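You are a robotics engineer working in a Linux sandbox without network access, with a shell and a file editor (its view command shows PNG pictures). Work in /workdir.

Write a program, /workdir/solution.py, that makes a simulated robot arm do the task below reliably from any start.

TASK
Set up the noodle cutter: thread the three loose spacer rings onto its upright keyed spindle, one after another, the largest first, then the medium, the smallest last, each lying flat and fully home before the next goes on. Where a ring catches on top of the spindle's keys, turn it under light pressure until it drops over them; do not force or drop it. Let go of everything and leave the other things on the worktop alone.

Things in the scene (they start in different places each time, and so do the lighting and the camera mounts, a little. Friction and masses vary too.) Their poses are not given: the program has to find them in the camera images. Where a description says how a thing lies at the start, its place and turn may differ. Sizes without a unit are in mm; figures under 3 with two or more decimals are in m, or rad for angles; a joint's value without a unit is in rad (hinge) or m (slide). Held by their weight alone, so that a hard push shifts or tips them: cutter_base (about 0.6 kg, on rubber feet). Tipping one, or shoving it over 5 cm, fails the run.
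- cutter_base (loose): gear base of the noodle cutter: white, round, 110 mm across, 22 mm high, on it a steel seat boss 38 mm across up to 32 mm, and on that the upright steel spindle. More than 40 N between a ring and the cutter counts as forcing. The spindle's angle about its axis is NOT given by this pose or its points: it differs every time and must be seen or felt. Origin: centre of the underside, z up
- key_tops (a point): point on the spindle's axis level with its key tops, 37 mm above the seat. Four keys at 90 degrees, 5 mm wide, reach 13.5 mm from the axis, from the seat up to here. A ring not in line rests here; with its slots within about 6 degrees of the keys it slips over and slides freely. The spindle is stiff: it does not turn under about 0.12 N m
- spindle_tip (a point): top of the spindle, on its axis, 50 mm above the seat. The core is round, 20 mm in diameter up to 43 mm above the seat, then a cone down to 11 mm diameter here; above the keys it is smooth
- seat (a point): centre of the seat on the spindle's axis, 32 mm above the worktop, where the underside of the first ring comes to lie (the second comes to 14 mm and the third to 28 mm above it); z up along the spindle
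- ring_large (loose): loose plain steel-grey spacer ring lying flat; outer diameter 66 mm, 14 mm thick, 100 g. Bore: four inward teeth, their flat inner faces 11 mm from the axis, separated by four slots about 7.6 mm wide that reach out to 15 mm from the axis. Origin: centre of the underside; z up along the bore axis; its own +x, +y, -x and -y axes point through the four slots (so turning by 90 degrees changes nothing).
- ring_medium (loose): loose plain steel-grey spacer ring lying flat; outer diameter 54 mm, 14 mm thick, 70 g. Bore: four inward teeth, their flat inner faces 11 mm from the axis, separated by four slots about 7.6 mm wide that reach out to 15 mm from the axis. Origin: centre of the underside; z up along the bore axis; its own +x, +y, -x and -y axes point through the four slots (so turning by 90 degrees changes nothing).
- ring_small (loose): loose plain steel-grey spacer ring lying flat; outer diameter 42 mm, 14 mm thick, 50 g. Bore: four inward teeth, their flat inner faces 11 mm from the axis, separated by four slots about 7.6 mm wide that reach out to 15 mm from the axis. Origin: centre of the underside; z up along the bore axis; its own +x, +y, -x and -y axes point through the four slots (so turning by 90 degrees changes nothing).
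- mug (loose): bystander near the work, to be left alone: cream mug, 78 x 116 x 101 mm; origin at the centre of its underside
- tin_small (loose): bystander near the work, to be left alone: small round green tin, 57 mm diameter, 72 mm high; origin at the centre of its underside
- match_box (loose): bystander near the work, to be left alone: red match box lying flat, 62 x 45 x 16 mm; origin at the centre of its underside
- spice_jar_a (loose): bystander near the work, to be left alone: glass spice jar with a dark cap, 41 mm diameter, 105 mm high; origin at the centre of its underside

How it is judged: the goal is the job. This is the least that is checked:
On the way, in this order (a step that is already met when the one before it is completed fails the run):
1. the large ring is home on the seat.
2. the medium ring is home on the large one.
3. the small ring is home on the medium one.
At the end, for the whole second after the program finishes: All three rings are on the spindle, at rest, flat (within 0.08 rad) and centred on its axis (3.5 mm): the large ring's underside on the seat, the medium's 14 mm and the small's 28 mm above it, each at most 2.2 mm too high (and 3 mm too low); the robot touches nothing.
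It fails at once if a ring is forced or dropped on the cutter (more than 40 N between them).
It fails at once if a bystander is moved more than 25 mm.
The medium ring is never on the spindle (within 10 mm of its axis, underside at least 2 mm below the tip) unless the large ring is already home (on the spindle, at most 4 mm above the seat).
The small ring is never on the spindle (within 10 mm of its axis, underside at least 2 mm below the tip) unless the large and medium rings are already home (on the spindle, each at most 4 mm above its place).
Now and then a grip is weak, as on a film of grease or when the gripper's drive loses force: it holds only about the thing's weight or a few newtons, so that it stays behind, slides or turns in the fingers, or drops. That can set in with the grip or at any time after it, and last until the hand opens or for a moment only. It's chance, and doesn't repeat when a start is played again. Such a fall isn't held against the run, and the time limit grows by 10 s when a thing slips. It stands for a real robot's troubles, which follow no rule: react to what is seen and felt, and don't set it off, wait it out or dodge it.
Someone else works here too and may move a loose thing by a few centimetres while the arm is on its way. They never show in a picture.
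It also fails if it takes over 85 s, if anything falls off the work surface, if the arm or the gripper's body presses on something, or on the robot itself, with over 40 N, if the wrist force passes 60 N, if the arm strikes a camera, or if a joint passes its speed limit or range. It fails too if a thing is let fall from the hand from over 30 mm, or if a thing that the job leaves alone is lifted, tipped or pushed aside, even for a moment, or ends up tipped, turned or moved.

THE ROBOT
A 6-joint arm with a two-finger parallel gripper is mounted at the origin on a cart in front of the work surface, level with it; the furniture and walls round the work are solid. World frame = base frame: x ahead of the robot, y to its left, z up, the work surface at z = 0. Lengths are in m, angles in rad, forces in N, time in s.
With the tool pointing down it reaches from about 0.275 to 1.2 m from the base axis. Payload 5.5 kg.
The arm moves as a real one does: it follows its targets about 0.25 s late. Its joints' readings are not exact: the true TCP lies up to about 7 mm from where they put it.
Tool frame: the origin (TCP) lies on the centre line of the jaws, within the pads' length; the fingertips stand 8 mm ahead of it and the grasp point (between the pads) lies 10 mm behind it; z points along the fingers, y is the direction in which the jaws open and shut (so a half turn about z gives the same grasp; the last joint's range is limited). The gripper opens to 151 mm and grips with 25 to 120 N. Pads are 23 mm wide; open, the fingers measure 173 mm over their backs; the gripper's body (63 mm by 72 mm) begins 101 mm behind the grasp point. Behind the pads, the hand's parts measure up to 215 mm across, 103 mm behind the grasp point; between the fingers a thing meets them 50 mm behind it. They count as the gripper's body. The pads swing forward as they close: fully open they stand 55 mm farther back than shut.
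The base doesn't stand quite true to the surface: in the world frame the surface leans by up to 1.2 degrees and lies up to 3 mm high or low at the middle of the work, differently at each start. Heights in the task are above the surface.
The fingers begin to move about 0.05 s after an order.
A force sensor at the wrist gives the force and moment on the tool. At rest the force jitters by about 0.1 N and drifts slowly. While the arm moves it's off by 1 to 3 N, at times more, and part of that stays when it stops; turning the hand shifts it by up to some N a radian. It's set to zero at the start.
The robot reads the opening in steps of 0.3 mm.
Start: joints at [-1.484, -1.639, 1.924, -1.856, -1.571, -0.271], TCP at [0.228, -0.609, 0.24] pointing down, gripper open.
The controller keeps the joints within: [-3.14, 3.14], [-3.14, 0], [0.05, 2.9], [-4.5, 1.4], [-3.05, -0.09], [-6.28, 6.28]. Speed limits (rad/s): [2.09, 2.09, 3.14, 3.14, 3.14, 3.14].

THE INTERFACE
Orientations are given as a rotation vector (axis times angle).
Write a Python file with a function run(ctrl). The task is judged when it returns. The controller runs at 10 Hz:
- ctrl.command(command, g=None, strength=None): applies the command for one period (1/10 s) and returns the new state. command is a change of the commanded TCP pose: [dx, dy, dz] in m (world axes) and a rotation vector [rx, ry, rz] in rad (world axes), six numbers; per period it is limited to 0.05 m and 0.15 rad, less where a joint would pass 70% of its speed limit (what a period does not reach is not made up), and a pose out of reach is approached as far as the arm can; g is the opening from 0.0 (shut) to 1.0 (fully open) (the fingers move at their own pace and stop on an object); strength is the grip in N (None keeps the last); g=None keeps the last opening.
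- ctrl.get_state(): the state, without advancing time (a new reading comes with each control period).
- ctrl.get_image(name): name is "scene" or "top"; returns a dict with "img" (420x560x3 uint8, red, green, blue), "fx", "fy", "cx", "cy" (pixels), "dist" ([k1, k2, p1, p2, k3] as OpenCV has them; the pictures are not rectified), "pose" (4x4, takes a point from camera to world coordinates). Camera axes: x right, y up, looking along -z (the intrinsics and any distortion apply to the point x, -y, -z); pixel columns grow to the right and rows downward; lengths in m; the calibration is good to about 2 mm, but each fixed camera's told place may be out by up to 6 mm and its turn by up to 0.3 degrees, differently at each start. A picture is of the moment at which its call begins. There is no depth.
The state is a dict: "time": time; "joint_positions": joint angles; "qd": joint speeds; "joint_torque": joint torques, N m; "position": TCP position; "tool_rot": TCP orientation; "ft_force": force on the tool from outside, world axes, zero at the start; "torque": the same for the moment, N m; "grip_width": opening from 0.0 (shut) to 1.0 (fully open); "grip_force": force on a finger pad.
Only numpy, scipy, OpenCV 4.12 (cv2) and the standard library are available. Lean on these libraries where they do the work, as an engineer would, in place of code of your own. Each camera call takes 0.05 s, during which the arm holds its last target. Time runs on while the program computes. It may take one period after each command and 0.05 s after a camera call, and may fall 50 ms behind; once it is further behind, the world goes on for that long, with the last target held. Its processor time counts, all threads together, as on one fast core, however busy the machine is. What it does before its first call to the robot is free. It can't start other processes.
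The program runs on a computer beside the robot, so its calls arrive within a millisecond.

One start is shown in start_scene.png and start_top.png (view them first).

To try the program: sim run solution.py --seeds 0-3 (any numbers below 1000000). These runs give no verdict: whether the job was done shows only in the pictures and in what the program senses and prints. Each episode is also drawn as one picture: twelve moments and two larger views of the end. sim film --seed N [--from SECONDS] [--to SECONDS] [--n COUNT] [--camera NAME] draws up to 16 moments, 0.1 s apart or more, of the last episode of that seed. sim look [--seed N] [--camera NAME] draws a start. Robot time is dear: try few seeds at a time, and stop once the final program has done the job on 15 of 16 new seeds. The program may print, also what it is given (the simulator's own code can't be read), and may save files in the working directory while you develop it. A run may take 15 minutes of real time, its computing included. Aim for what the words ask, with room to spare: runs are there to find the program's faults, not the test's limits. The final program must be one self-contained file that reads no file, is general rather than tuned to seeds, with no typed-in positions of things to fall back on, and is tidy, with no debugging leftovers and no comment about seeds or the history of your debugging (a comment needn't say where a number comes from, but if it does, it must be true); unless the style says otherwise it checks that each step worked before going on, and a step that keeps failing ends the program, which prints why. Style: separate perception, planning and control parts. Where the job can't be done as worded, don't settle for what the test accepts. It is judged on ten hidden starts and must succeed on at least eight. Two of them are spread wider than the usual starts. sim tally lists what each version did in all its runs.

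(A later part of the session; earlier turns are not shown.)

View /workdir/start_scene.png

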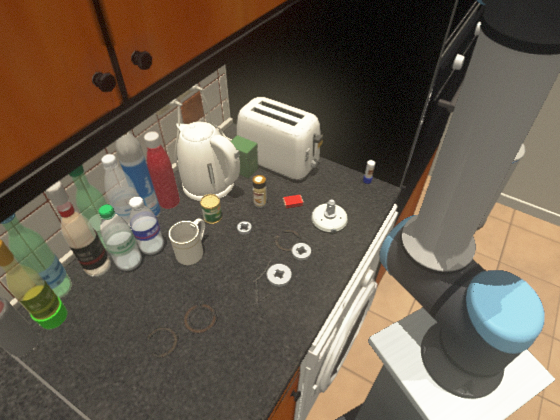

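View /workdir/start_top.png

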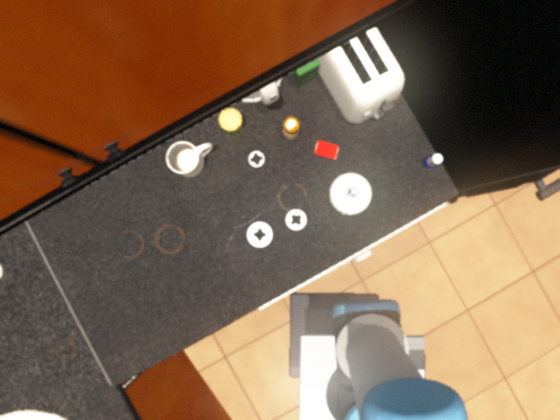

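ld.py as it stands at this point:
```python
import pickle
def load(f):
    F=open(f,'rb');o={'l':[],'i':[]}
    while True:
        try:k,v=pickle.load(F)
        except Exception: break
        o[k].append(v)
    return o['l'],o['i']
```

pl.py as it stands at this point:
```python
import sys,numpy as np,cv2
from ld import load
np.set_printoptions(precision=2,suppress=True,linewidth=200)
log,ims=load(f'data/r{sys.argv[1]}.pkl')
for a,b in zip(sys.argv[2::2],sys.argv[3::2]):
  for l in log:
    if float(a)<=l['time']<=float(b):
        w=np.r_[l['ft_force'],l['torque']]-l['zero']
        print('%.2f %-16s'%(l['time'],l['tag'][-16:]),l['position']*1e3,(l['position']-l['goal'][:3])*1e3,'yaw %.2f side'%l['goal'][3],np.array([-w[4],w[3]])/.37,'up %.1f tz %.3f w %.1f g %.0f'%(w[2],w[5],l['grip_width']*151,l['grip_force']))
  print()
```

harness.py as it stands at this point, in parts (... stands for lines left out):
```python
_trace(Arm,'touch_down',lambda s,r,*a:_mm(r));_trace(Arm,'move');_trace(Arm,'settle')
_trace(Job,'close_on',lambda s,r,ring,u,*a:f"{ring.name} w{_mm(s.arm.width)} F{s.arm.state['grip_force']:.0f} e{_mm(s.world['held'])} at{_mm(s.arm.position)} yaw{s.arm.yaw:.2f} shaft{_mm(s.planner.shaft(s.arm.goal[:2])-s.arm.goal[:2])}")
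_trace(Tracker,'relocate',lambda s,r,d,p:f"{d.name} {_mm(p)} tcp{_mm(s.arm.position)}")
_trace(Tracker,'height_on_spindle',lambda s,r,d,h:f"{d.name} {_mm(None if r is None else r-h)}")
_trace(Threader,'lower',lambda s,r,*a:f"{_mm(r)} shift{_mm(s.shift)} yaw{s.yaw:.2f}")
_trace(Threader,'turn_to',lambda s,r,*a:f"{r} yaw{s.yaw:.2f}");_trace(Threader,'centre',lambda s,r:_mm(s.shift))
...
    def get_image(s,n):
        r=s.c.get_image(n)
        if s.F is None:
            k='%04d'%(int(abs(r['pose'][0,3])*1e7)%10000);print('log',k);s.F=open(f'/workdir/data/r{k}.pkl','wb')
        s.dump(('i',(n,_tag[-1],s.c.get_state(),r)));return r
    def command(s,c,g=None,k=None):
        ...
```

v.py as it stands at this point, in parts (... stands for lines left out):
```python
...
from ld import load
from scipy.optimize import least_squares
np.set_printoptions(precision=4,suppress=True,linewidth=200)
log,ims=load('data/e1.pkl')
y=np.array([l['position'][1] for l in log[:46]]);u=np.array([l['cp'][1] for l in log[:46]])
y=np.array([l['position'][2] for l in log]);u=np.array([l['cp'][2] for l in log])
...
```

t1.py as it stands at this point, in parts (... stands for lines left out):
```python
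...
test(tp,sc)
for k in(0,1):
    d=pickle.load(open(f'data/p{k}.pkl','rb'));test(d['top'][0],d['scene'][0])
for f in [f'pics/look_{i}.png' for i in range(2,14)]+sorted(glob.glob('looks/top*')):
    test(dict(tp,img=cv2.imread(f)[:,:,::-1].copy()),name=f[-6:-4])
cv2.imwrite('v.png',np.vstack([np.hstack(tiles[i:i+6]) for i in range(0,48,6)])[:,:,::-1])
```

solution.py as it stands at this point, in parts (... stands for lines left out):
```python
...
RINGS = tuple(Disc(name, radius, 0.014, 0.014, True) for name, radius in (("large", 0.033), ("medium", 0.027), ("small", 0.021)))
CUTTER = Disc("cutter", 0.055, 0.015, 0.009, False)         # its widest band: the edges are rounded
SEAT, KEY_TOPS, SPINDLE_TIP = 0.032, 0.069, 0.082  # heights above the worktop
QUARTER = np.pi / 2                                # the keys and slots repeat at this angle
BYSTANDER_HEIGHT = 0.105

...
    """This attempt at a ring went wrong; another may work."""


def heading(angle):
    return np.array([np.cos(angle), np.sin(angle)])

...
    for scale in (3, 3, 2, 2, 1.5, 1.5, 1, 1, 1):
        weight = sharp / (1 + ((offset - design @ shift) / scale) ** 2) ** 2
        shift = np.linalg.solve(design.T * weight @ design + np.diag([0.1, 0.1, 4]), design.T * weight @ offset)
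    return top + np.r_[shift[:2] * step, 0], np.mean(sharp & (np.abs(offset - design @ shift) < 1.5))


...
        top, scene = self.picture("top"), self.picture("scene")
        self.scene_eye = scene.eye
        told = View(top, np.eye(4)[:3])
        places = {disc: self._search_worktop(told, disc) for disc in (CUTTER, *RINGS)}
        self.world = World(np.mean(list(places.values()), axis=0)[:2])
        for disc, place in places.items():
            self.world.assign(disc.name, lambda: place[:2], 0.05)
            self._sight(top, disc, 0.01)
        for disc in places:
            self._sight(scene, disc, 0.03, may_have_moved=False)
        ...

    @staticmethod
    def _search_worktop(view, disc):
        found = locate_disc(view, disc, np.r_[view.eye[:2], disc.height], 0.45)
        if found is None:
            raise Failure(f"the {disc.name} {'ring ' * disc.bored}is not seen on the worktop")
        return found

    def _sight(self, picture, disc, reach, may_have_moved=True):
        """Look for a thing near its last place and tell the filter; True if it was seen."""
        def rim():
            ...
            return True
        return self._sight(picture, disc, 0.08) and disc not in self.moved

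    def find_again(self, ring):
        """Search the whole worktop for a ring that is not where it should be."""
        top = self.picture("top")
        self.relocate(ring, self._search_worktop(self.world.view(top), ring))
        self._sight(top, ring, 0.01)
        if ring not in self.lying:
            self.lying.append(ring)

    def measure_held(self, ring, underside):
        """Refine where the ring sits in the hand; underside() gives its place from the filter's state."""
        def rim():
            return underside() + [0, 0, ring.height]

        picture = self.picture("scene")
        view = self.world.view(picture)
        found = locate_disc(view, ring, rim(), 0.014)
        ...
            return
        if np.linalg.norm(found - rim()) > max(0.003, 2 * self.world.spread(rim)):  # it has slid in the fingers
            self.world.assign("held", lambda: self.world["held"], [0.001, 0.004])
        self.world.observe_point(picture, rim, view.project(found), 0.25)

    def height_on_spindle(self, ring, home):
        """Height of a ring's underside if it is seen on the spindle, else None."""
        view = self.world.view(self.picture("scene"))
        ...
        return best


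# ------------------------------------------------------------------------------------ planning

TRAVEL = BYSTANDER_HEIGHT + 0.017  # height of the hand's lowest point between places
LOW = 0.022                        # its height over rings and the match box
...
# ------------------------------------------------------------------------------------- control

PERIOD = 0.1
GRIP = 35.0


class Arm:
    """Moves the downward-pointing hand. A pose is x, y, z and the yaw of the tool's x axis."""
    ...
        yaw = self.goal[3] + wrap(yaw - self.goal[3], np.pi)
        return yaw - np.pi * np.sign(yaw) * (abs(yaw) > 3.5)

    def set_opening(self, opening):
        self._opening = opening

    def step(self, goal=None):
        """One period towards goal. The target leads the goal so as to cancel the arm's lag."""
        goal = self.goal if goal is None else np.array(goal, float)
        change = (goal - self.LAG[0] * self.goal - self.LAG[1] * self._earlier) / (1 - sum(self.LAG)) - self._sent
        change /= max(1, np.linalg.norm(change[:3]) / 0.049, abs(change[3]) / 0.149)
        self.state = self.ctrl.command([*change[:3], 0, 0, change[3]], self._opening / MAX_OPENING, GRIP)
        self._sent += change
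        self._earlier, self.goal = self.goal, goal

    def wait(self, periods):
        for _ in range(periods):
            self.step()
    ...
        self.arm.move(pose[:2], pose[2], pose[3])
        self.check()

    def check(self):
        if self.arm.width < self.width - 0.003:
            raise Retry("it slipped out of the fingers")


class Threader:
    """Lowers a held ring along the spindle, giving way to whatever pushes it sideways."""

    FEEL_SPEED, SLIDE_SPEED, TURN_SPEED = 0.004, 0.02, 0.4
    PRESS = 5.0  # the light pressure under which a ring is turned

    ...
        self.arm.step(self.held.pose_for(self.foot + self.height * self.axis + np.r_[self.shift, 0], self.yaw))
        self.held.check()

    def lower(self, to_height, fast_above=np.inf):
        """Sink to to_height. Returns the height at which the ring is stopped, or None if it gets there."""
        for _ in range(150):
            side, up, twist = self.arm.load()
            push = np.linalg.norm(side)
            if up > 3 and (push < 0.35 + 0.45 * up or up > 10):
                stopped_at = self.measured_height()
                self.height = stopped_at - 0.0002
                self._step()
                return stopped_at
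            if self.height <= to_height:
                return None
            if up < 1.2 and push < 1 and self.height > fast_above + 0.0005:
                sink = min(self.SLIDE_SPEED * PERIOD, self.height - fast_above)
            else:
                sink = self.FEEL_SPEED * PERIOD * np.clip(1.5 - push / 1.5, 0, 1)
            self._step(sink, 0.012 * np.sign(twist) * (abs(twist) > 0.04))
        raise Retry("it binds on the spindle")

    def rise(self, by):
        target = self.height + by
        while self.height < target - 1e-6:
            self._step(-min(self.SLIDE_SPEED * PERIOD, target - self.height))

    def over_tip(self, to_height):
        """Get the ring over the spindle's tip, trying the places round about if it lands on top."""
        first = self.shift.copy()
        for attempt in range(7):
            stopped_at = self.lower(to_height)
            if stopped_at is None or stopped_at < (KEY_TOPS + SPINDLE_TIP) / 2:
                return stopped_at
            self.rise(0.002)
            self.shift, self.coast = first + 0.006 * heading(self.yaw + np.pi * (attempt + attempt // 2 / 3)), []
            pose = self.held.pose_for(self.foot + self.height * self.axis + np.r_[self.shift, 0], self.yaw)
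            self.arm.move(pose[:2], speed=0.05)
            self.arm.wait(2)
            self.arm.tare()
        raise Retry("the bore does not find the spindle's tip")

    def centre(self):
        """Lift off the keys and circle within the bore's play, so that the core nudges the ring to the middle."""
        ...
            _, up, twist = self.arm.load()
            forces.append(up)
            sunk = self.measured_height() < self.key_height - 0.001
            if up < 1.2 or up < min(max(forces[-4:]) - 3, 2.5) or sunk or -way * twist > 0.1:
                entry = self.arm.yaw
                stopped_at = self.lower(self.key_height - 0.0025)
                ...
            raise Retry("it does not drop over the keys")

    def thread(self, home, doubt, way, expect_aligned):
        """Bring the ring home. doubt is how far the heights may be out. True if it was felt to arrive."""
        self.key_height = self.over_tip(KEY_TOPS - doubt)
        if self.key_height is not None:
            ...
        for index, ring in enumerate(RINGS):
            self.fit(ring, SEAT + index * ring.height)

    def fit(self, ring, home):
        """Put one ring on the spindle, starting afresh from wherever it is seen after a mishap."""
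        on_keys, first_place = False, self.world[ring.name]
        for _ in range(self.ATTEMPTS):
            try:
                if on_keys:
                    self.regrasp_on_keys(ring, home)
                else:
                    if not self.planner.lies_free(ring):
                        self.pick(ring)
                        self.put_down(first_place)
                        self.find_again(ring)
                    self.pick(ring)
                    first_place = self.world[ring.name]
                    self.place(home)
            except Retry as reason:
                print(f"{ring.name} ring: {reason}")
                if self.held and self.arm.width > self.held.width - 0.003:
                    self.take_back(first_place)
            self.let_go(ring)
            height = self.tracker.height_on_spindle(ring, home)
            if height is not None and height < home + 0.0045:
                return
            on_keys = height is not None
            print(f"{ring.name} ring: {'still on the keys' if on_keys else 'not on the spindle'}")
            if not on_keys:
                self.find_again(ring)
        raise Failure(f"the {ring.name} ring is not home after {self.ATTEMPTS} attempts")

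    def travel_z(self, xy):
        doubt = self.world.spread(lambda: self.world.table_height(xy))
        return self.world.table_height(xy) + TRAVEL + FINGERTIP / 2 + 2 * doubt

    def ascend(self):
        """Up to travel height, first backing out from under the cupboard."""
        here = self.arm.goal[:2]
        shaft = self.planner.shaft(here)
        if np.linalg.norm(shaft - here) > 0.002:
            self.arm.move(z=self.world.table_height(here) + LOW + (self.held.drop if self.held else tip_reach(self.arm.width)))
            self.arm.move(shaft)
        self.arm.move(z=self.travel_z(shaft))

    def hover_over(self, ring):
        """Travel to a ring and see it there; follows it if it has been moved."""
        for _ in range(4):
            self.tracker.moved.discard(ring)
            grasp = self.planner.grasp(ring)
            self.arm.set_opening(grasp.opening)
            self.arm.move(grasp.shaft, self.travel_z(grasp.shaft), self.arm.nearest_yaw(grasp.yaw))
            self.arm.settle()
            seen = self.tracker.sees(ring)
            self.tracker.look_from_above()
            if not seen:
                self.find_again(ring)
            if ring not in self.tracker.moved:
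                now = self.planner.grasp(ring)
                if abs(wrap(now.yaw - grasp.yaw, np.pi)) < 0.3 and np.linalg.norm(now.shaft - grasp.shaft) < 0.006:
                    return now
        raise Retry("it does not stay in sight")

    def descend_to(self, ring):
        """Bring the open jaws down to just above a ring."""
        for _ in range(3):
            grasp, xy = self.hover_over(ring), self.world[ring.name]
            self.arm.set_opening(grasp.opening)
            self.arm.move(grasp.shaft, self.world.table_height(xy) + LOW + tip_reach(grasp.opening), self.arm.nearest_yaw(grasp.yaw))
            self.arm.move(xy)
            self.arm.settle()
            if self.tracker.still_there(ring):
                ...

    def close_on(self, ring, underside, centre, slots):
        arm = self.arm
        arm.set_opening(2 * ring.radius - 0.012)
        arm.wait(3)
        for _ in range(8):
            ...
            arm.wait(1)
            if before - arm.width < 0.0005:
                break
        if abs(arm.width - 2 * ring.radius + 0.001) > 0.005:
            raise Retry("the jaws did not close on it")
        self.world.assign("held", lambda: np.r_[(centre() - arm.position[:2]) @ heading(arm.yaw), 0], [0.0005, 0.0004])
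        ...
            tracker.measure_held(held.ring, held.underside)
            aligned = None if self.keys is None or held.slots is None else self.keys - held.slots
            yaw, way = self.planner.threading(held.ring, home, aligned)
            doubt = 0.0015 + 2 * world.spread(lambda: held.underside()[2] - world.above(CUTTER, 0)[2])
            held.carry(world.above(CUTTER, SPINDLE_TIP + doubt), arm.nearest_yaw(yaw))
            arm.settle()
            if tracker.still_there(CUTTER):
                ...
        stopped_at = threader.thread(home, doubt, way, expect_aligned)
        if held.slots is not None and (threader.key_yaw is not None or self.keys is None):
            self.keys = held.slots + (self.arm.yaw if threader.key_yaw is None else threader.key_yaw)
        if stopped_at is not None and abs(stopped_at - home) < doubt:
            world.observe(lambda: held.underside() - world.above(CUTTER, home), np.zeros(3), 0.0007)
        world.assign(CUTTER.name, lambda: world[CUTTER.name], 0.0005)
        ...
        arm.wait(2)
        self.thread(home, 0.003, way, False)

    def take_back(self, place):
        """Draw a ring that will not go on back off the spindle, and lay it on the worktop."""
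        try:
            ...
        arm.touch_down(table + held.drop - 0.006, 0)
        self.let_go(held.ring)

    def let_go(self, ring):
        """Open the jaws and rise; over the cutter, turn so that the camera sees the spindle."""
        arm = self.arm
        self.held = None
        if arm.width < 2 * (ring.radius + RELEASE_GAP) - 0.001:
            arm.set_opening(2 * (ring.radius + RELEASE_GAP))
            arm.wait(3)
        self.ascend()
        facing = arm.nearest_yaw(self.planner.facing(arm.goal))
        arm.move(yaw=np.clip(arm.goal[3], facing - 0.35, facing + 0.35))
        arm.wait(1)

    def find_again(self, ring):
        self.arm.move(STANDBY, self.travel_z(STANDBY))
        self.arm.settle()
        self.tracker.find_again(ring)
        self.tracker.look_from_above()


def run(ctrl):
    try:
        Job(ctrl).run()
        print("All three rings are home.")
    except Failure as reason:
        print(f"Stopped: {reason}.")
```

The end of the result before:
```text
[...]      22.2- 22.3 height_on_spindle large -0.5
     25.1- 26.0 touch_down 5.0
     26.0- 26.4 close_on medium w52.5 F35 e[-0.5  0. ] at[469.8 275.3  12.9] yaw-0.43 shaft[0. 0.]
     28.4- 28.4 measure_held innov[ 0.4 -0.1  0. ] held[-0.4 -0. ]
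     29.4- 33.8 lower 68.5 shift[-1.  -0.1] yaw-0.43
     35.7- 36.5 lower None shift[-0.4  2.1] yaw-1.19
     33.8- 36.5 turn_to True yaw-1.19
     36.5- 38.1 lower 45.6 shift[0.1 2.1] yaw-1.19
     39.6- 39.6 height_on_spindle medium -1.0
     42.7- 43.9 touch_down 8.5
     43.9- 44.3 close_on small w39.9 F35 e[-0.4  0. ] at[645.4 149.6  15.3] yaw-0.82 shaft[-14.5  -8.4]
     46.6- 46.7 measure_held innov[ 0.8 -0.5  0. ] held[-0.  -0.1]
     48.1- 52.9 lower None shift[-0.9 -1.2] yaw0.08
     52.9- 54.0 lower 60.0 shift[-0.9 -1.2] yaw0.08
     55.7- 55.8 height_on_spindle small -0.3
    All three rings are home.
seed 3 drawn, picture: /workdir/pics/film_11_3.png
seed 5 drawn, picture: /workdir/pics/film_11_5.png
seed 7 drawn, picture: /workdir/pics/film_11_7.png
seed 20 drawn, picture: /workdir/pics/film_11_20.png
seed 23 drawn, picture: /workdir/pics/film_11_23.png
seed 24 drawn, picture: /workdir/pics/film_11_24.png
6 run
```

```bash
cd /workdir; cat > pv.py <<'E'
import sys,numpy as np,cv2
from ld import load
from solution import *
tags=sys.argv[1].split(',');rows=[]
for k in sys.argv[2:]:
    log,ims=load(f'data/r{k}.pkl');row=[]
    for n,t,s,r in ims:
        if t in tags and n=='scene' and len(row)<6:
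            v=View(Picture(n,r),np.eye(4)[:3]);c=v.project(np.r_[s['position'][:2],.07]).astype(int)
            row.append(cv2.putText(cv2.resize(r['img'][c[1]-36:c[1]+36,c[0]-32:c[0]+32],None,fx=5,fy=5,interpolation=cv2.INTER_CUBIC),'%s %.1f'%(k,s['time']),(3,15),0,.5,(255,255,0)))
    rows.append(np.hstack(row+[0*row[0]]*(6-len(row))))
cv2.imwrite('v.png',np.vstack(rows)[:,:,::-1])
E
python3 pv.py measure_held,height_on_spindle 2980 0737 2934 8448 5991; python3 pl.py 2934 14.8 17.2 18.3 21.4 22.9 23.6
```

View /workdir/v.png

```text
14.83 lower            [594.52 -64.36  86.9 ] [-0.08  0.03 -0.08] yaw -0.88 side [ 0.   -0.01] up 0.0 tz 0.004 w 63.1 g 35
14.93 lower            [594.5  -64.35  86.47] [-0.11  0.04 -0.11] yaw -0.88 side [-0.   -0.02] up -0.0 tz -0.000 w 63.1 g 35
15.03 lower            [594.52 -64.36  86.1 ] [-0.09  0.04 -0.09] yaw -0.88 side [-0.04 -0.03] up -0.2 tz -0.003 w 63.1 g 35
15.13 lower            [594.51 -64.36  85.68] [-0.1   0.05 -0.11] yaw -0.88 side [-0.   -0.01] up 0.0 tz -0.005 w 63.1 g 35
15.23 lower            [594.51 -64.37  85.27] [-0.1   0.04 -0.11] yaw -0.88 side [-0.01 -0.02] up -0.1 tz -0.004 w 63.1 g 35
15.33 lower            [594.56 -64.37  84.93] [-0.06  0.04 -0.05] yaw -0.88 side [-0.47  0.22] up 2.7 tz -0.003 w 63.1 g 35
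15.43 lower            [594.74 -64.47  84.73] [ 0.12 -0.05  0.15] yaw -0.88 side [-0.86  0.26] up 5.1 tz 0.007 w 63.1 g 35
15.53 lower            [594.78 -64.51  84.46] [ 0.17 -0.09  0.28] yaw -0.88 side [-0.83  0.04] up 5.2 tz 0.017 w 63.1 g 35
15.63 turn_to          [594.74 -64.49  84.62] [ 0.12 -0.07  0.09] yaw -0.88 side [ 0.19 -0.02] up 1.6 tz 0.023 w 63.1 g 34
15.73 turn_to/lower    [594.65 -64.47  84.6 ] [ 0.08 -0.02  0.06] yaw -0.92 side [-0.01  0.2 ] up 2.5 tz 0.014 w 63.1 g 34
15.83 turn_to/lower    [594.75 -64.49  84.35] [ 0.17 -0.04  0.22] yaw -0.92 side [-0.98  0.21] up 4.7 tz -0.003 w 63.1 g 35
15.93 turn_to/lower    [594.78 -64.55  84.06] [ 0.21 -0.09  0.33] yaw -0.92 side [-0.74 -0.01] up 4.7 tz -0.007 w 63.1 g 35
16.03 turn_to          [594.69 -64.5   84.22] [ 0.12 -0.05  0.06] yaw -0.92 side [ 0.08 -0.  ] up 0.5 tz 0.003 w 63.1 g 35
16.13 turn_to/lower    [594.57 -64.47  84.15] [0.03 0.01 0.03] yaw -0.96 side [0.01 0.22] up 2.5 tz -0.002 w 63.1 g 35
16.23 turn_to/lower    [594.69 -64.54  83.92] [ 0.15 -0.05  0.2 ] yaw -0.96 side [-1.01  0.23] up 4.8 tz -0.009 w 63.1 g 35
16.33 turn_to/lower    [594.74 -64.59  83.64] [ 0.21 -0.1   0.32] yaw -0.96 side [-0.71 -0.01] up 4.8 tz -0.013 w 63.1 g 35
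16.43 turn_to          [594.64 -64.54  83.77] [ 0.1  -0.05  0.05] yaw -0.96 side [0.14 0.01] up 0.8 tz 0.008 w 63.1 g 34
16.53 turn_to/lower    [594.56 -64.51  83.72] [0.06 0.   0.05] yaw -1.00 side [-0.05  0.24] up 2.4 tz -0.010 w 63.1 g 34
16.63 turn_to/lower    [594.67 -64.58  83.5 ] [ 0.18 -0.06  0.23] yaw -1.00 side [-1.01  0.2 ] up 4.5 tz -0.005 w 63.1 g 35
16.73 turn_to/lower    [594.7  -64.61  83.2 ] [ 0.2  -0.09  0.32] yaw -1.00 side [-0.72 -0.02] up 4.5 tz -0.005 w 63.1 g 35
16.83 turn_to          [594.6  -64.56  83.36] [ 0.11 -0.04  0.06] yaw -1.00 side [0.08 0.  ] up 0.5 tz 0.003 w 63.1 g 35
16.93 turn_to/lower    [594.49 -64.55  83.28] [ 0.04 -0.    0.02] yaw -1.04 side [-0.05  0.22] up 2.5 tz -0.001 w 63.1 g 35
17.03 turn_to/lower    [594.6  -64.6   83.05] [ 0.15 -0.04  0.19] yaw -1.04 side [-0.81  0.2 ] up 4.9 tz 0.007 w 63.1 g 35
17.13 turn_to/lower    [594.67 -64.67  82.78] [ 0.21 -0.11  0.32] yaw -1.04 side [-0.6   0.04] up 5.1 tz 0.002 w 63.1 g 35

18.33 turn_to/lower    [594.55 -64.74  81.5 ] [ 0.23 -0.09  0.33] yaw -1.16 side [-0.62  0.1 ] up 4.4 tz -0.003 w 63.4 g 35
18.43 turn_to          [594.45 -64.69  81.64] [ 0.13 -0.05  0.06] yaw -1.16 side [0.11 0.01] up 0.4 tz 0.015 w 63.4 g 35
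18.53 turn_to/lower    [594.32 -64.64  81.57] [0.05 0.01 0.02] yaw -1.20 side [-0.13  0.37] up 2.4 tz 0.007 w 63.4 g 35
18.63 turn_to/lower    [594.44 -64.71  81.36] [ 0.17 -0.04  0.22] yaw -1.20 side [-0.7   0.34] up 4.8 tz 0.003 w 63.4 g 35
18.73 turn_to/lower    [594.49 -64.75  81.05] [ 0.22 -0.08  0.31] yaw -1.20 side [-0.53  0.23] up 4.7 tz -0.007 w 63.4 g 35
18.83 turn_to          [594.39 -64.71  81.2 ] [ 0.11 -0.04  0.04] yaw -1.20 side [0.13 0.03] up 1.3 tz 0.010 w 63.4 g 34
18.93 turn_to          [594.27 -64.68  81.2 ] [ 0.05 -0.    0.09] yaw -1.24 side [0.14 0.25] up 1.8 tz 0.003 w 63.4 g 34
19.03 turn_to          [594.26 -64.69  81.15] [0.09 0.01 0.08] yaw -1.28 side [0.28 0.3 ] up 2.0 tz 0.013 w 63.4 g 34
19.13 turn_to          [594.28 -64.73  81.18] [ 0.15 -0.02  0.14] yaw -1.32 side [0.49 0.32] up 2.4 tz 0.001 w 63.4 g 34
19.23 turn_to          [594.22 -64.75  81.14] [ 0.15 -0.02  0.13] yaw -1.36 side [0.65 0.32] up 3.0 tz -0.004 w 63.4 g 34
19.33 turn_to          [594.21 -64.75  81.15] [ 0.19 -0.02  0.16] yaw -1.40 side [0.81 0.29] up 2.4 tz 0.003 w 63.4 g 34
19.43 turn_to          [594.24 -64.79  81.17] [ 0.27 -0.05  0.2 ] yaw -1.44 side [0.82 0.2 ] up 3.0 tz 0.002 w 63.4 g 34
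19.53 turn_to          [594.38 -64.68  81.16] [ 0.23 -0.02  0.22] yaw -1.48 side [0.02 0.35] up 3.7 tz -0.007 w 63.4 g 35
19.63 turn_to          [594.54 -64.65  81.13] [ 0.19 -0.04  0.21] yaw -1.52 side [-0.37  0.39] up 4.2 tz -0.001 w 63.4 g 35
19.73 turn_to          [594.72 -64.6   81.13] [ 0.18 -0.04  0.22] yaw -1.56 side [-0.21  0.4 ] up 4.1 tz 0.002 w 63.4 g 35
19.83 turn_to          [594.7  -64.61  81.12] [ 0.22 -0.06  0.22] yaw -1.60 side [-0.01  0.46] up 3.5 tz 0.011 w 63.4 g 35
19.93 turn_to          [594.64 -64.62  81.1 ] [ 0.21 -0.07  0.21] yaw -1.64 side [0.18 0.35] up 3.7 tz -0.003 w 63.4 g 35
20.03 turn_to          [594.62 -64.62  81.1 ] [ 0.24 -0.07  0.23] yaw -1.68 side [0.49 0.18] up 2.6 tz 0.007 w 63.4 g 35
20.13 turn_to          [594.58 -64.62  81.09] [ 0.24 -0.08  0.22] yaw -1.72 side [0.69 0.04] up 2.8 tz 0.002 w 63.4 g 35
20.23 turn_to          [594.53 -64.62  81.05] [ 0.25 -0.09  0.21] yaw -1.76 side [ 0.88 -0.14] up 2.9 tz 0.002 w 63.4 g 35
20.33 turn_to          [594.52 -64.62  81.05] [ 0.29 -0.1   0.23] yaw -1.80 side [ 0.92 -0.31] up 2.1 tz -0.004 w 63.4 g 34
20.43 turn_to          [594.63 -64.61  81.  ] [ 0.2  -0.07  0.2 ] yaw -1.84 side [ 0.23 -0.04] up 3.4 tz -0.003 w 63.4 g 34
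20.53 turn_to          [594.71 -64.61  80.86] [ 0.09 -0.    0.09] yaw -1.88 side [-0.2   0.19] up 3.2 tz -0.017 w 63.4 g 34
20.63 turn_to          [594.79 -64.65  80.78] [-0.02  0.02  0.03] yaw -1.92 side [-0.14  0.1 ] up 1.6 tz -0.010 w 63.4 g 34
20.73 turn_to          [594.74 -64.64  80.71] [-0.01  0.01 -0.03] yaw -1.96 side [ 0.13 -0.11] up 0.4 tz -0.026 w 63.4 g 34
20.83 turn_to/lower    [594.71 -64.65  80.66] [-0.   -0.01 -0.04] yaw -2.00 side [ 0.55 -0.42] up 0.3 tz -0.020 w 63.4 g 34
20.93 turn_to/lower    [594.72 -64.67  80.3 ] [ 0.02 -0.03 -0.01] yaw -2.00 side [ 0.57 -0.33] up 0.6 tz -0.010 w 63.4 g 34
21.03 turn_to/lower    [594.88 -64.81  79.86] [-0.03 -0.01 -0.04] yaw -2.00 side [ 0.33 -0.04] up 0.5 tz -0.010 w 63.4 g 34
21.13 turn_to/lower    [595.06 -64.9   79.42] [-0.07  0.02 -0.09] yaw -2.00 side [ 0.13 -0.04] up 0.4 tz -0.013 w 63.4 g 34
21.23 turn_to/lower    [595.24 -65.    79.01] [-0.1   0.05 -0.09] yaw -2.00 side [ 0.07 -0.05] up 0.3 tz -0.002 w 63.4 g 34
21.33 lower            [595.31 -65.05  78.49] [-0.04  0.01 -0.22] yaw -2.00 side [ 0.05 -0.04] up 1.0 tz -0.011 w 63.4 g 34

22.93 lower            [595.82 -65.41  46.72] [-0.12  0.07  0.01] yaw -2.00 side [0.02 0.  ] up -0.4 tz 0.005 w 63.4 g 34
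23.03 lower            [595.84 -65.42  45.73] [-0.12  0.06 -0.13] yaw -2.00 side [-0.02 -0.  ] up -0.1 tz -0.003 w 63.4 g 34
23.13 lower            [595.86 -65.43  45.38] [-0.09  0.05 -0.08] yaw -2.00 side [-0.01 -0.  ] up -0.2 tz -0.003 w 63.4 g 34
23.23 lower            [595.85 -65.47  44.99] [-0.11  0.02 -0.07] yaw -2.00 side [-0.02  0.01] up -0.2 tz -0.013 w 63.4 g 34
23.33 lower            [595.85 -65.45  44.58] [-0.1   0.05 -0.08] yaw -2.00 side [-0.02  0.01] up 0.0 tz -0.001 w 63.4 g 34
23.43 lower            [596.03 -65.54  44.35] [ 0.07 -0.05  0.09] yaw -2.00 side [-0.59  0.23] up 4.0 tz 0.001 w 63.4 g 35
23.53 lower            [596.11 -65.57  44.11] [ 0.15 -0.07  0.25] yaw -2.00 side [-0.8   0.31] up 4.6 tz -0.001 w 63.4 g 35
```

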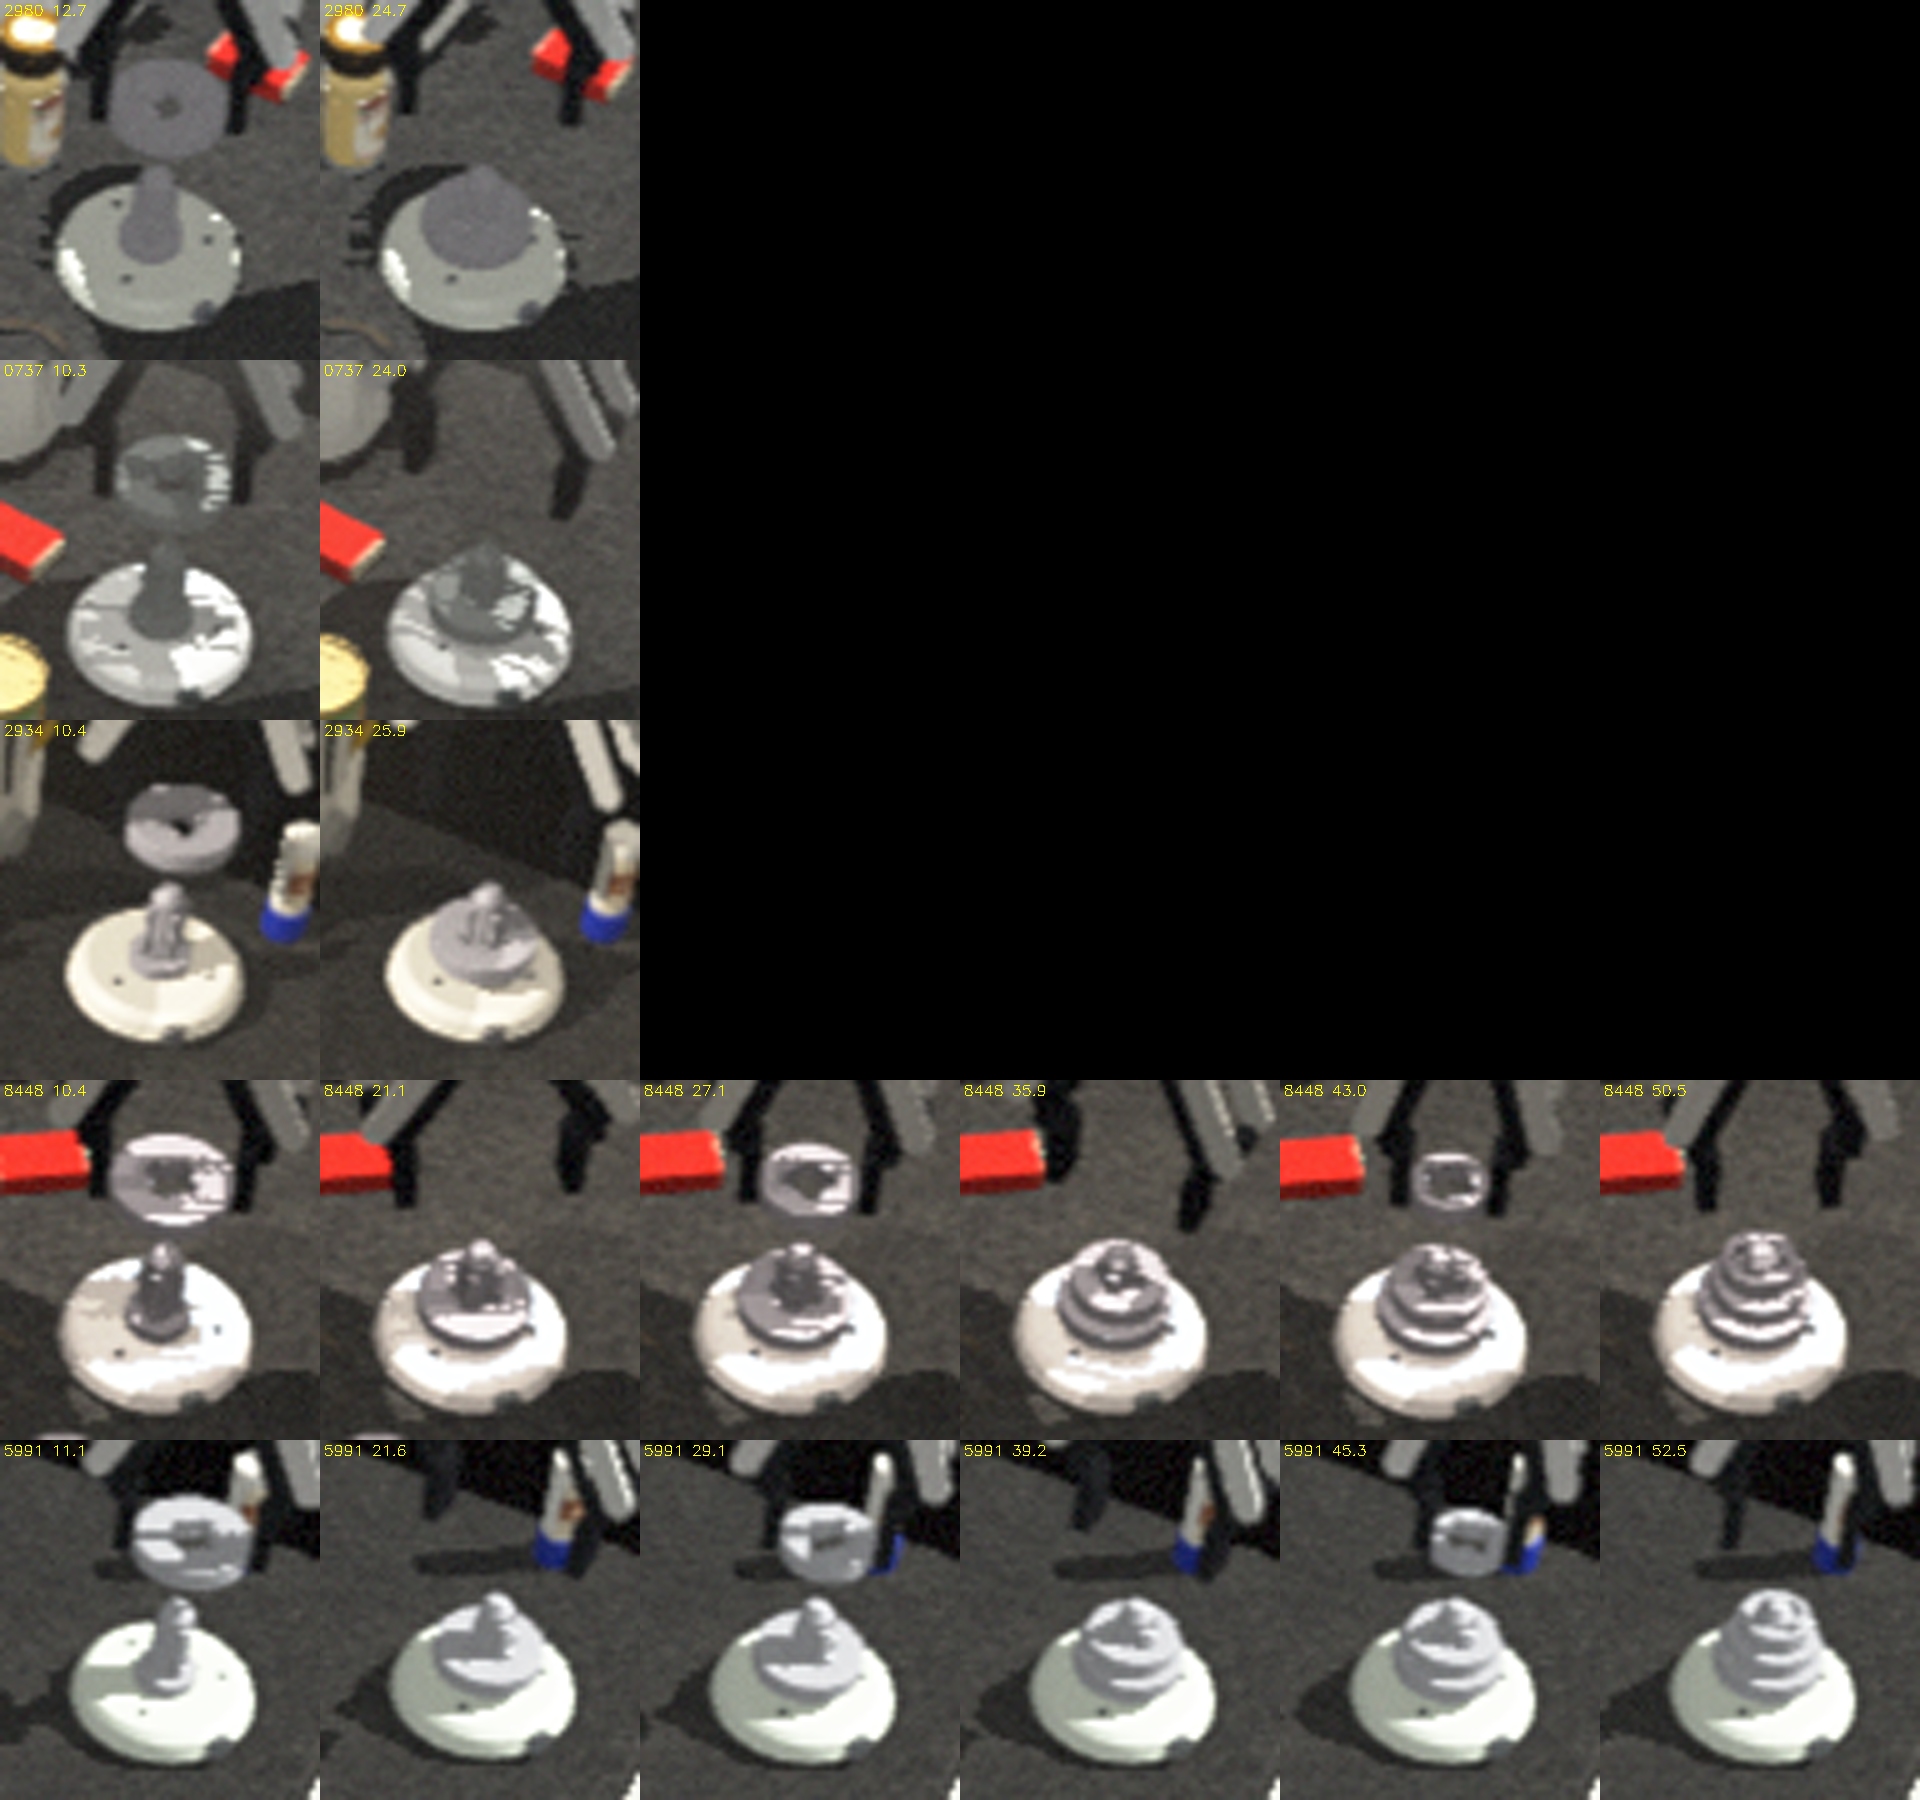

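```bash
cd /workdir; python3 - <<'E'
s=open('solution.py').read()
def rep(a,b):
    global s
    assert s.count(a)==1,(s.count(a),a)
    s=s.replace(a,b)
def between(a,b,new):
    global s
    i=s.index(a);j=s.index(b,i) if b else len(s)
    s=s[:i]+new+s[j:]
rep('''def heading(''','''class Slip(Retry):
    """The ring is lost, or rests on the spindle and slides in the fingers: the hand may be opened."""


def heading(''')
rep('''    return top + np.r_[shift[:2] * step, 0], np.mean(sharp & (np.abs(offset - design @ shift) < 1.5))''',
'''    agrees = sharp & (np.abs(offset - design @ shift) < 1.5) & (abs(shift[2]) < 2.5)  # shift[2]: misfit of the radius
    return top + np.r_[shift[:2] * step, 0], agrees.mean()''')
between('    def height_on_spindle','\n# ------------------------------------------------------------------------------------ planning','')
rep('''        places = {disc: self._search_worktop(told, disc) for disc in (CUTTER, *RINGS)}
''','''        places = {disc: self._search_worktop(told, disc) for disc in (CUTTER, *RINGS)}
        for disc, place in places.items():
            if place is None:
                raise Failure(f"the {disc.name}{' ring' * disc.bored} is not seen on the worktop")
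''')
between('''        found = locate_disc(view, disc, np.r_[view.eye''','    def _sight','''        return locate_disc(view, disc, np.r_[view.eye[:2], disc.height], 0.45)

''')
between('    def find_again(self, ring):\n        """Search','    def measure_held','''    def find_again(self, ring):
        """Search the whole worktop for a ring that is not where it should be; True if it is there."""
        top = self.picture("top")
        found = self._search_worktop(self.world.view(top), ring)
        if ring in self.lying:
            self.lying.remove(ring)
        if found is None or np.linalg.norm(found[:2] - self.world[CUTTER.name]) < 0.03:
            return False
        self.relocate(ring, found)
        self._sight(top, ring, 0.01)
        self.lying.append(ring)
        return True

''')
rep("view.project(found), 0.25)","view.project(found), 0.4)")
rep('''GRIP = 35.0
''','''GRIP = 35.0
JAW_OVERLAP = 0.007  # each jaw is told to close this far within a ring's rim
''')
rep('''    def set_opening(self, opening):
        self._opening = opening
''','''    def set_opening(self, opening):
        self._opening = opening

    def work_jaws(self, opening):
        """Open or close the jaws and wait until they stand still."""
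        self.set_opening(opening)
        self.wait(2)
        for _ in range(10):
            before = self.width
            self.wait(1)
            if abs(before - self.width) < 0.0005:
                return
''')
between('    def check(self):','class Threader','''    def check(self):
        if self.arm.width < 2 * (self.ring.radius - JAW_OVERLAP) + 0.003:
            raise Slip("it slipped out of the fingers")


''')
rep("0.004, 0.02, 0.4","0.004, 0.014, 0.4")
between('    def lower(self','    def rise(self','''    def lower(self, to_height, fast_above=np.inf):
        """Sink to to_height. Returns the height at which the ring is stopped, or None if it gets there."""
        dragging = 0
        for _ in range(150):
            side, up, twist = self.arm.load()
            push = np.linalg.norm(side)
            from_below = push < 0.35 + 0.45 * up
            if up > 3 and from_below or up > 10:
                stopped_at = self.measured_height()
                self.height = stopped_at - 0.0003
                self._step()
                return stopped_at
            dragging = dragging + 1 if up > 1 and from_below else 0
            if dragging >= 4:
                dragging = 0
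                if self._was_resting(up):
                    if self.height > MID_CONE:
                        return self.measured_height()
                    raise Slip("it rests on the spindle and slides in the fingers")
            if self.height <= to_height and not dragging:
                return None
            if up < 1 and push < 1 and self.height > fast_above + 0.0005:
                sink = min(self.SLIDE_SPEED * PERIOD, self.height - fast_above)
            else:
                sink = self.FEEL_SPEED * PERIOD * np.clip(1.5 - push / 1.5, 0, 1)
            self._step(sink, 0.012 * np.sign(twist) * (abs(twist) > 0.04))
        raise Retry("it binds on the spindle")

    def _was_resting(self, up):
        """Tell a slight steady force from the sensor's drift: a real one goes when the hand backs off."""
        self._step(-0.0005)
        readings = []
        for _ in range(4):
            self._step()
            readings.append(self.arm.load()[1])
        self.arm.tare()
        return np.mean(readings[1:]) < up - 0.9

''')
rep("stopped_at < (KEY_TOPS + SPINDLE_TIP) / 2","stopped_at < MID_CONE")
rep('''QUARTER = np.pi''','''MID_CONE = SPINDLE_TIP - 0.005                     # a ring stopped above this has not got over the tip
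QUARTER = np.pi''')
rep('''            if up < 1.2 or up < min(max(forces[-4:]) - 3, 2.5) or sunk or -way * twist > 0.1:''',
'''            eased = len(forces) > 3 and up < 1.2 or up < min(max(forces[-4:]) - 3, 2.5) and len(forces) > 2
            if eased or sunk or -way * twist > 0.1:''')
rep('''doubt is how far the heights may be out. True if it was felt to arrive."""''','''doubt is how far the heights may be out. Returns where it was felt to arrive, or None."""''')
between('    def fit(self','    def travel_z','''    def fit(self, ring, home):
        """Put one ring on the spindle, starting afresh from wherever it is found after a mishap."""
        height, first_place = None, self.world[ring.name]  # height: of the ring's underside, once on the spindle
        for _ in range(self.ATTEMPTS):
            arrived = None
            try:
                if height is not None:
                    arrived = self.regrasp(ring, home, height)
                else:
                    if not self.planner.lies_free(ring):
                        self.pick(ring)
                        self.put_down(first_place)
                        raise Retry("it lay askew and has been laid flat")
                    self.pick(ring)
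                    first_place = self.world[ring.name]
                    arrived = self.place(home)
            except Retry as reason:
                print(f"{ring.name} ring: {reason}")
                if self.held and not isinstance(reason, Slip):
                    self.take_back(first_place)
            self.let_go(ring)
            height = self.find_ring(ring, home, arrived)
            if height is not None and height < home + 0.003:
                return self.ascend()
        raise Failure(f"the {ring.name} ring is not home after {self.ATTEMPTS} attempts")

    def find_ring(self, ring, home, arrived):
        """Height of the ring's underside if it is on the spindle; None if it is found on the worktop."""
        at_spindle = np.linalg.norm(self.arm.position - self.world.above(CUTTER, (home + SPINDLE_TIP) / 2)) < 0.05
        height = self.feel_spindle(ring, home, arrived) if at_spindle else None
        if height is None and not self.find_again(ring):
            height = None if at_spindle else self.feel_spindle(ring, home, None)
            if height is None:
                raise Failure(f"the {ring.name} ring is neither on the worktop nor on the spindle")
        return height

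    def feel_spindle(self, ring, home, arrived):
        """Find a ring's height on the spindle by pressing lightly on its top with the fingertips."""
        arm, world = self.arm, self.world
        wide, narrow = 2 * (ring.radius + RELEASE_GAP), 2 * (ring.radius - JAW_OVERLAP)
        doubt = self.height_doubt()
        foot = world.above(CUTTER, 0)
        to_tcp = foot[2] + ring.height + tip_reach(narrow)
        xy = world.above(CUTTER, home + ring.height)[:2]
        if np.linalg.norm(arm.goal[:2] - xy) > 0.006:
            self.ascend()
            arm.set_opening(wide)
            arm.move(xy, yaw=arm.nearest_yaw(self.planner.threading(ring, home, None)[0]))
        for start in (home + doubt + 0.001 if arrived is None else max(arrived, home) + 0.003, KEY_TOPS + doubt + 0.002):
            arm.move(xy, start + to_tcp)
            arm.work_jaws(narrow)
            if arm.width < narrow + 0.003:  # else the jaws have met the ring: it is higher up
                contact = arm.touch_down(home - doubt - 0.001 + to_tcp, 0.002, speed=0.003)
                if contact is None:
                    return None
                height = contact - to_tcp
                if height < home + doubt:
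                    world.observe(lambda: world.table_height(foot), foot[2] + height - home, 0.0005)
                return height + foot[2] - world.table_height(foot)
            arm.work_jaws(wide)
        raise Failure(f"the {ring.name} ring is stuck on the spindle's tip")

    def height_doubt(self):
        """How far the spindle's heights may be from where the filter puts them."""
        return 0.0015 + 3 * self.world.spread(lambda: self.world.above(CUTTER, 0)[2])

''')
rep('''            if not seen:
                self.find_again(ring)
''','''            if not seen and not self.find_again(ring):
                break
''')
between('''        arm.set_opening(2 * ring.radius - 0.012)''','''        if abs(arm.width - 2''','''        arm.work_jaws(2 * (ring.radius - JAW_OVERLAP))
        if arm.state["grip_force"] < GRIP / 3:  # a feeble grip: take hold once more
            arm.work_jaws(2 * (ring.radius + RELEASE_GAP))
            arm.work_jaws(2 * (ring.radius - JAW_OVERLAP))
''')
rep('''            doubt = 0.0015 + 2 * world.spread(lambda: held.underside()[2] - world.above(CUTTER, 0)[2])
''','''            doubt = self.height_doubt() + 2 * world.spread(lambda: world["held"][1])
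''')
between('''        if stopped_at is not None and abs(stopped_at - home) < doubt:''','    def take_back','''        world.observe(lambda: (held.underside() - world.above(CUTTER, home))[:2], np.zeros(2), 0.0007)
        world.assign(CUTTER.name, lambda: world[CUTTER.name], 0.0005)
        self.tracker.forget_sightings(CUTTER)
        return stopped_at

    def regrasp(self, ring, home, height):
        """Take a fresh hold of a ring that is caught on the spindle, and thread it on."""
        arm, world = self.arm, self.world
        print(f"{ring.name} ring: caught {1000 * (height - home):.0f} mm above its place, taking hold again")
        yaw, way = self.planner.threading(ring, home, None)
        rest = world.above(CUTTER, height)
        arm.set_opening(2 * (ring.radius + RELEASE_GAP))
        arm.move(rest[:2], yaw=arm.nearest_yaw(yaw))
        arm.wait(2)
        arm.move(z=rest[2] + TIP_GAP + tip_reach(2 * ring.radius))
        arm.settle()
        self.close_on(ring, rest[2], lambda: rest[:2], None)
        arm.move(z=arm.goal[2] + 0.002)
        arm.wait(2)
        return self.thread(home, 0.003, way, False)

''')
between('    def let_go','def run(ctrl)','''    def let_go(self, ring):
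        self.held = None
        if self.arm.width < 2 * (ring.radius + RELEASE_GAP) - 0.001:
            self.arm.work_jaws(2 * (ring.radius + RELEASE_GAP))

    def find_again(self, ring):
        """Stand back and search the worktop for a ring; True if it is there."""
        self.ascend()
        self.arm.move(STANDBY, self.travel_z(STANDBY))
        self.arm.settle()
        found = self.tracker.find_again(ring)
        self.tracker.look_from_above()
        return found


''')
rep('''        if np.linalg.norm(shaft - here) > 0.002:
''','''        if np.linalg.norm(shaft - here) > 0.002 and self.arm.goal[2] < self.world.table_height(here) + 2 * LOW:
''')
open('solution.py','w').write(s)
h=open('harness.py').read()
h=h.replace('''_trace(Tracker,'height_on_spindle',lambda s,r,d,h:''','''_trace(Job,'feel_spindle',lambda s,r,d,h,*a:''')
open('harness.py','w').write(h)
E
cat > t3.py <<'E'
from solution import *
from ld import load
import glob
log,ims=load('data/e1.pkl');tp=ims[0][3]
n=0;worst=[]
for f in [f'pics/look_{i}.png' for i in range(2,14)]+sorted(glob.glob('looks/top*')):
    img=cv2.imread(f)[:,:,::-1].copy();v=View(Picture('top',dict(tp,img=img)),np.eye(4)[:3])
    for d in (CUTTER,*RINGS):
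        p=Tracker._search_worktop(v,d)
        if p is None: print('miss',f,d.name,fit_disc(v,d,search_disc(v,d,np.r_[v.eye[:2],d.height],.45)[0]));continue
        m=np.zeros(img.shape[:2],'u1');cv2.fillConvexPoly(m,v.project(level_circle(p,d.radius+.01)).astype('i'),1)
        v2=View(Picture('top',dict(tp,img=cv2.inpaint(img,m,3,1))),np.eye(4)[:3])
        q,sc=search_disc(v2,d,np.r_[v.eye[:2],d.height],.45);sh=fit_disc(v2,d,q)[1]
        if sc>.4 and sh>.3: print('false',f,d.name,q.round(2),round(sc,2),round(sh,2))
E
python3 t3.py
```

```text
false pics/look_2.png cutter [0.6  0.44 0.02] 0.58 0.39
false pics/look_2.png small [0.64 0.09 0.01] 0.58 0.47
false pics/look_3.png cutter [0.55 0.47 0.02] 0.52 0.39
false pics/look_3.png small [0.73 0.26 0.01] 0.49 0.5
false pics/look_4.png medium [0.76 0.25 0.01] 0.49 0.36
false pics/look_5.png small [0.82 0.16 0.01] 0.5 0.34
false pics/look_6.png small [0.77 0.27 0.01] 0.56 0.58
false pics/look_7.png medium [0.76 0.25 0.01] 0.5 0.38
false pics/look_7.png small [0.87 0.03 0.01] 0.55 0.36
false pics/look_8.png medium [0.67 0.13 0.01] 0.52 0.41
false pics/look_8.png small [0.67 0.13 0.01] 0.54 0.38
false pics/look_9.png small [0.64 0.19 0.01] 0.47 0.59
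false pics/look_10.png medium [0.64 0.17 0.01] 0.72 0.34
false pics/look_10.png small [0.64 0.17 0.01] 0.66 0.39
false pics/look_11.png medium [0.76 0.24 0.01] 0.53 0.33
false pics/look_11.png small [0.86 0.01 0.01] 0.52 0.33
false pics/look_12.png cutter [0.65 0.41 0.02] 0.48 0.31
false pics/look_12.png small [0.66 0.16 0.01] 0.46 0.56
false pics/look_13.png medium [0.34 0.4  0.01] 0.55 0.31
false pics/look_13.png small [0.63 0.16 0.01] 0.59 0.45
false looks/top_20.png cutter [0.52 0.48 0.02] 0.48 0.34
false looks/top_20.png medium [0.66 0.18 0.01] 0.58 0.47
false looks/top_20.png small [0.66 0.18 0.01] 0.63 0.55
false looks/top_21.png medium [0.74 0.24 0.01] 0.47 0.31
false looks/top_21.png small [0.74 0.25 0.01] 0.51 0.59
false looks/top_22.png small [0.73 0.23 0.01] 0.56 0.47
false looks/top_23.png small [0.67 0.22 0.01] 0.62 0.47
false looks/top_24.png medium [0.77 0.23 0.01] 0.54 0.39
false looks/top_24.png small [0.72 0.33 0.01] 0.51 0.33
false looks/top_25.png small [0.66 0.2  0.01] 0.5 0.47
false looks/top_26.png small [0.65 0.16 0.01] 0.47 0.44
false looks/top_27.png cutter [0.59 0.5  0.02] 0.58 0.36
false looks/top_28.png small [0.66 0.23 0.01] 0.55 0.5
false looks/top_29.png cutter [0.56 0.46 0.02] 0.5 0.41
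false looks/top_29.png small [0.85 0.   0.01] 0.5 0.31
false looks/top_31.png cutter [0.59 0.47 0.02] 0.51 0.33
false looks/top_31.png small [0.82 0.16 0.01] 0.52 0.36
false looks/top_32.png medium [0.75 0.25 0.01] 0.52 0.34
false looks/top_33.png cutter [0.56 0.44 0.02] 0.5 0.38
false looks/top_33.png medium [0.74 0.23 0.01] 0.53 0.33
false looks/top_33.png small [0.6  0.17 0.01] 0.52 0.58
false looks/top_34.png small [0.77 0.25 0.01] 0.53 0.56
false looks/top_35.png small [0.75 0.24 0.01] 0.44 0.41
false looks/top_36.png small [0.87 0.   0.01] 0.5 0.42
false looks/top_37.png cutter [0.59 0.42 0.02] 0.54 0.36
false looks/top_37.png small [0.74 0.23 0.01] 0.58 0.52
false looks/top_38.png large [0.51 0.35 0.01] 0.55 0.31
false looks/top_38.png small [0.65 0.13 0.01] 0.44 0.48
false looks/top_39.png small [0.89 0.   0.01] 0.49 0.31
false looks/top_40.png cutter [0.6  0.43 0.02] 0.48 0.33
false looks/top_40.png small [0.64 0.13 0.01] 0.51 0.44
false looks/top_41.png cutter [0.6  0.44 0.02] 0.51 0.38
false looks/top_42.png cutter [0.56 0.47 0.02] 0.47 0.31
false looks/top_43.png large [0.41 0.26 0.01] 0.49 0.31
false looks/top_43.png medium [0.75 0.25 0.01] 0.48 0.52
false looks/top_43.png small [0.76 0.24 0.01] 0.56 0.47
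false looks/top_44.png cutter [0.59 0.44 0.02] 0.57 0.36
false looks/top_44.png small [0.67 0.11 0.01] 0.58 0.61
false looks/top_45.png small [0.66 0.16 0.01] 0.56 0.61
false looks/top_46.png cutter [0.6  0.43 0.02] 0.46 0.31
false looks/top_46.png small [0.65 0.18 0.01] 0.58 0.47
false looks/top_47.png small [0.66 0.15 0.01] 0.54 0.5
false looks/top_48.png cutter [0.57 0.44 0.02] 0.53 0.31
false looks/top_48.png small [0.74 0.24 0.01] 0.53 0.5
false looks/top_49.png cutter [0.6  0.42 0.02] 0.44 0.34
false looks/top_49.png medium [0.76 0.22 0.01] 0.5 0.36
false looks/top_49.png small [0.66 0.15 0.01] 0.49 0.38
false looks/top_50.png medium [0.74 0.23 0.01] 0.59 0.42
false looks/top_50.png small [0.63 0.13 0.01] 0.56 0.64
false looks/top_52.png small [0.67 0.16 0.01] 0.62 0.64
false looks/top_53.png small [0.64 0.17 0.01] 0.56 0.59
false looks/top_54.png cutter [0.58 0.46 0.02] 0.5 0.36
false looks/top_55.png cutter [0.6  0.47 0.02] 0.49 0.36
false looks/top_56.png small [0.61 0.22 0.01] 0.57 0.73
false looks/top_57.png small [0.66 0.15 0.01] 0.55 0.38
false looks/top_58.png cutter [0.61 0.46 0.02] 0.42 0.33
false looks/top_58.png small [0.76 0.26 0.01] 0.52 0.44
false looks/top_59.png small [0.74 0.26 0.01] 0.5 0.41
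```

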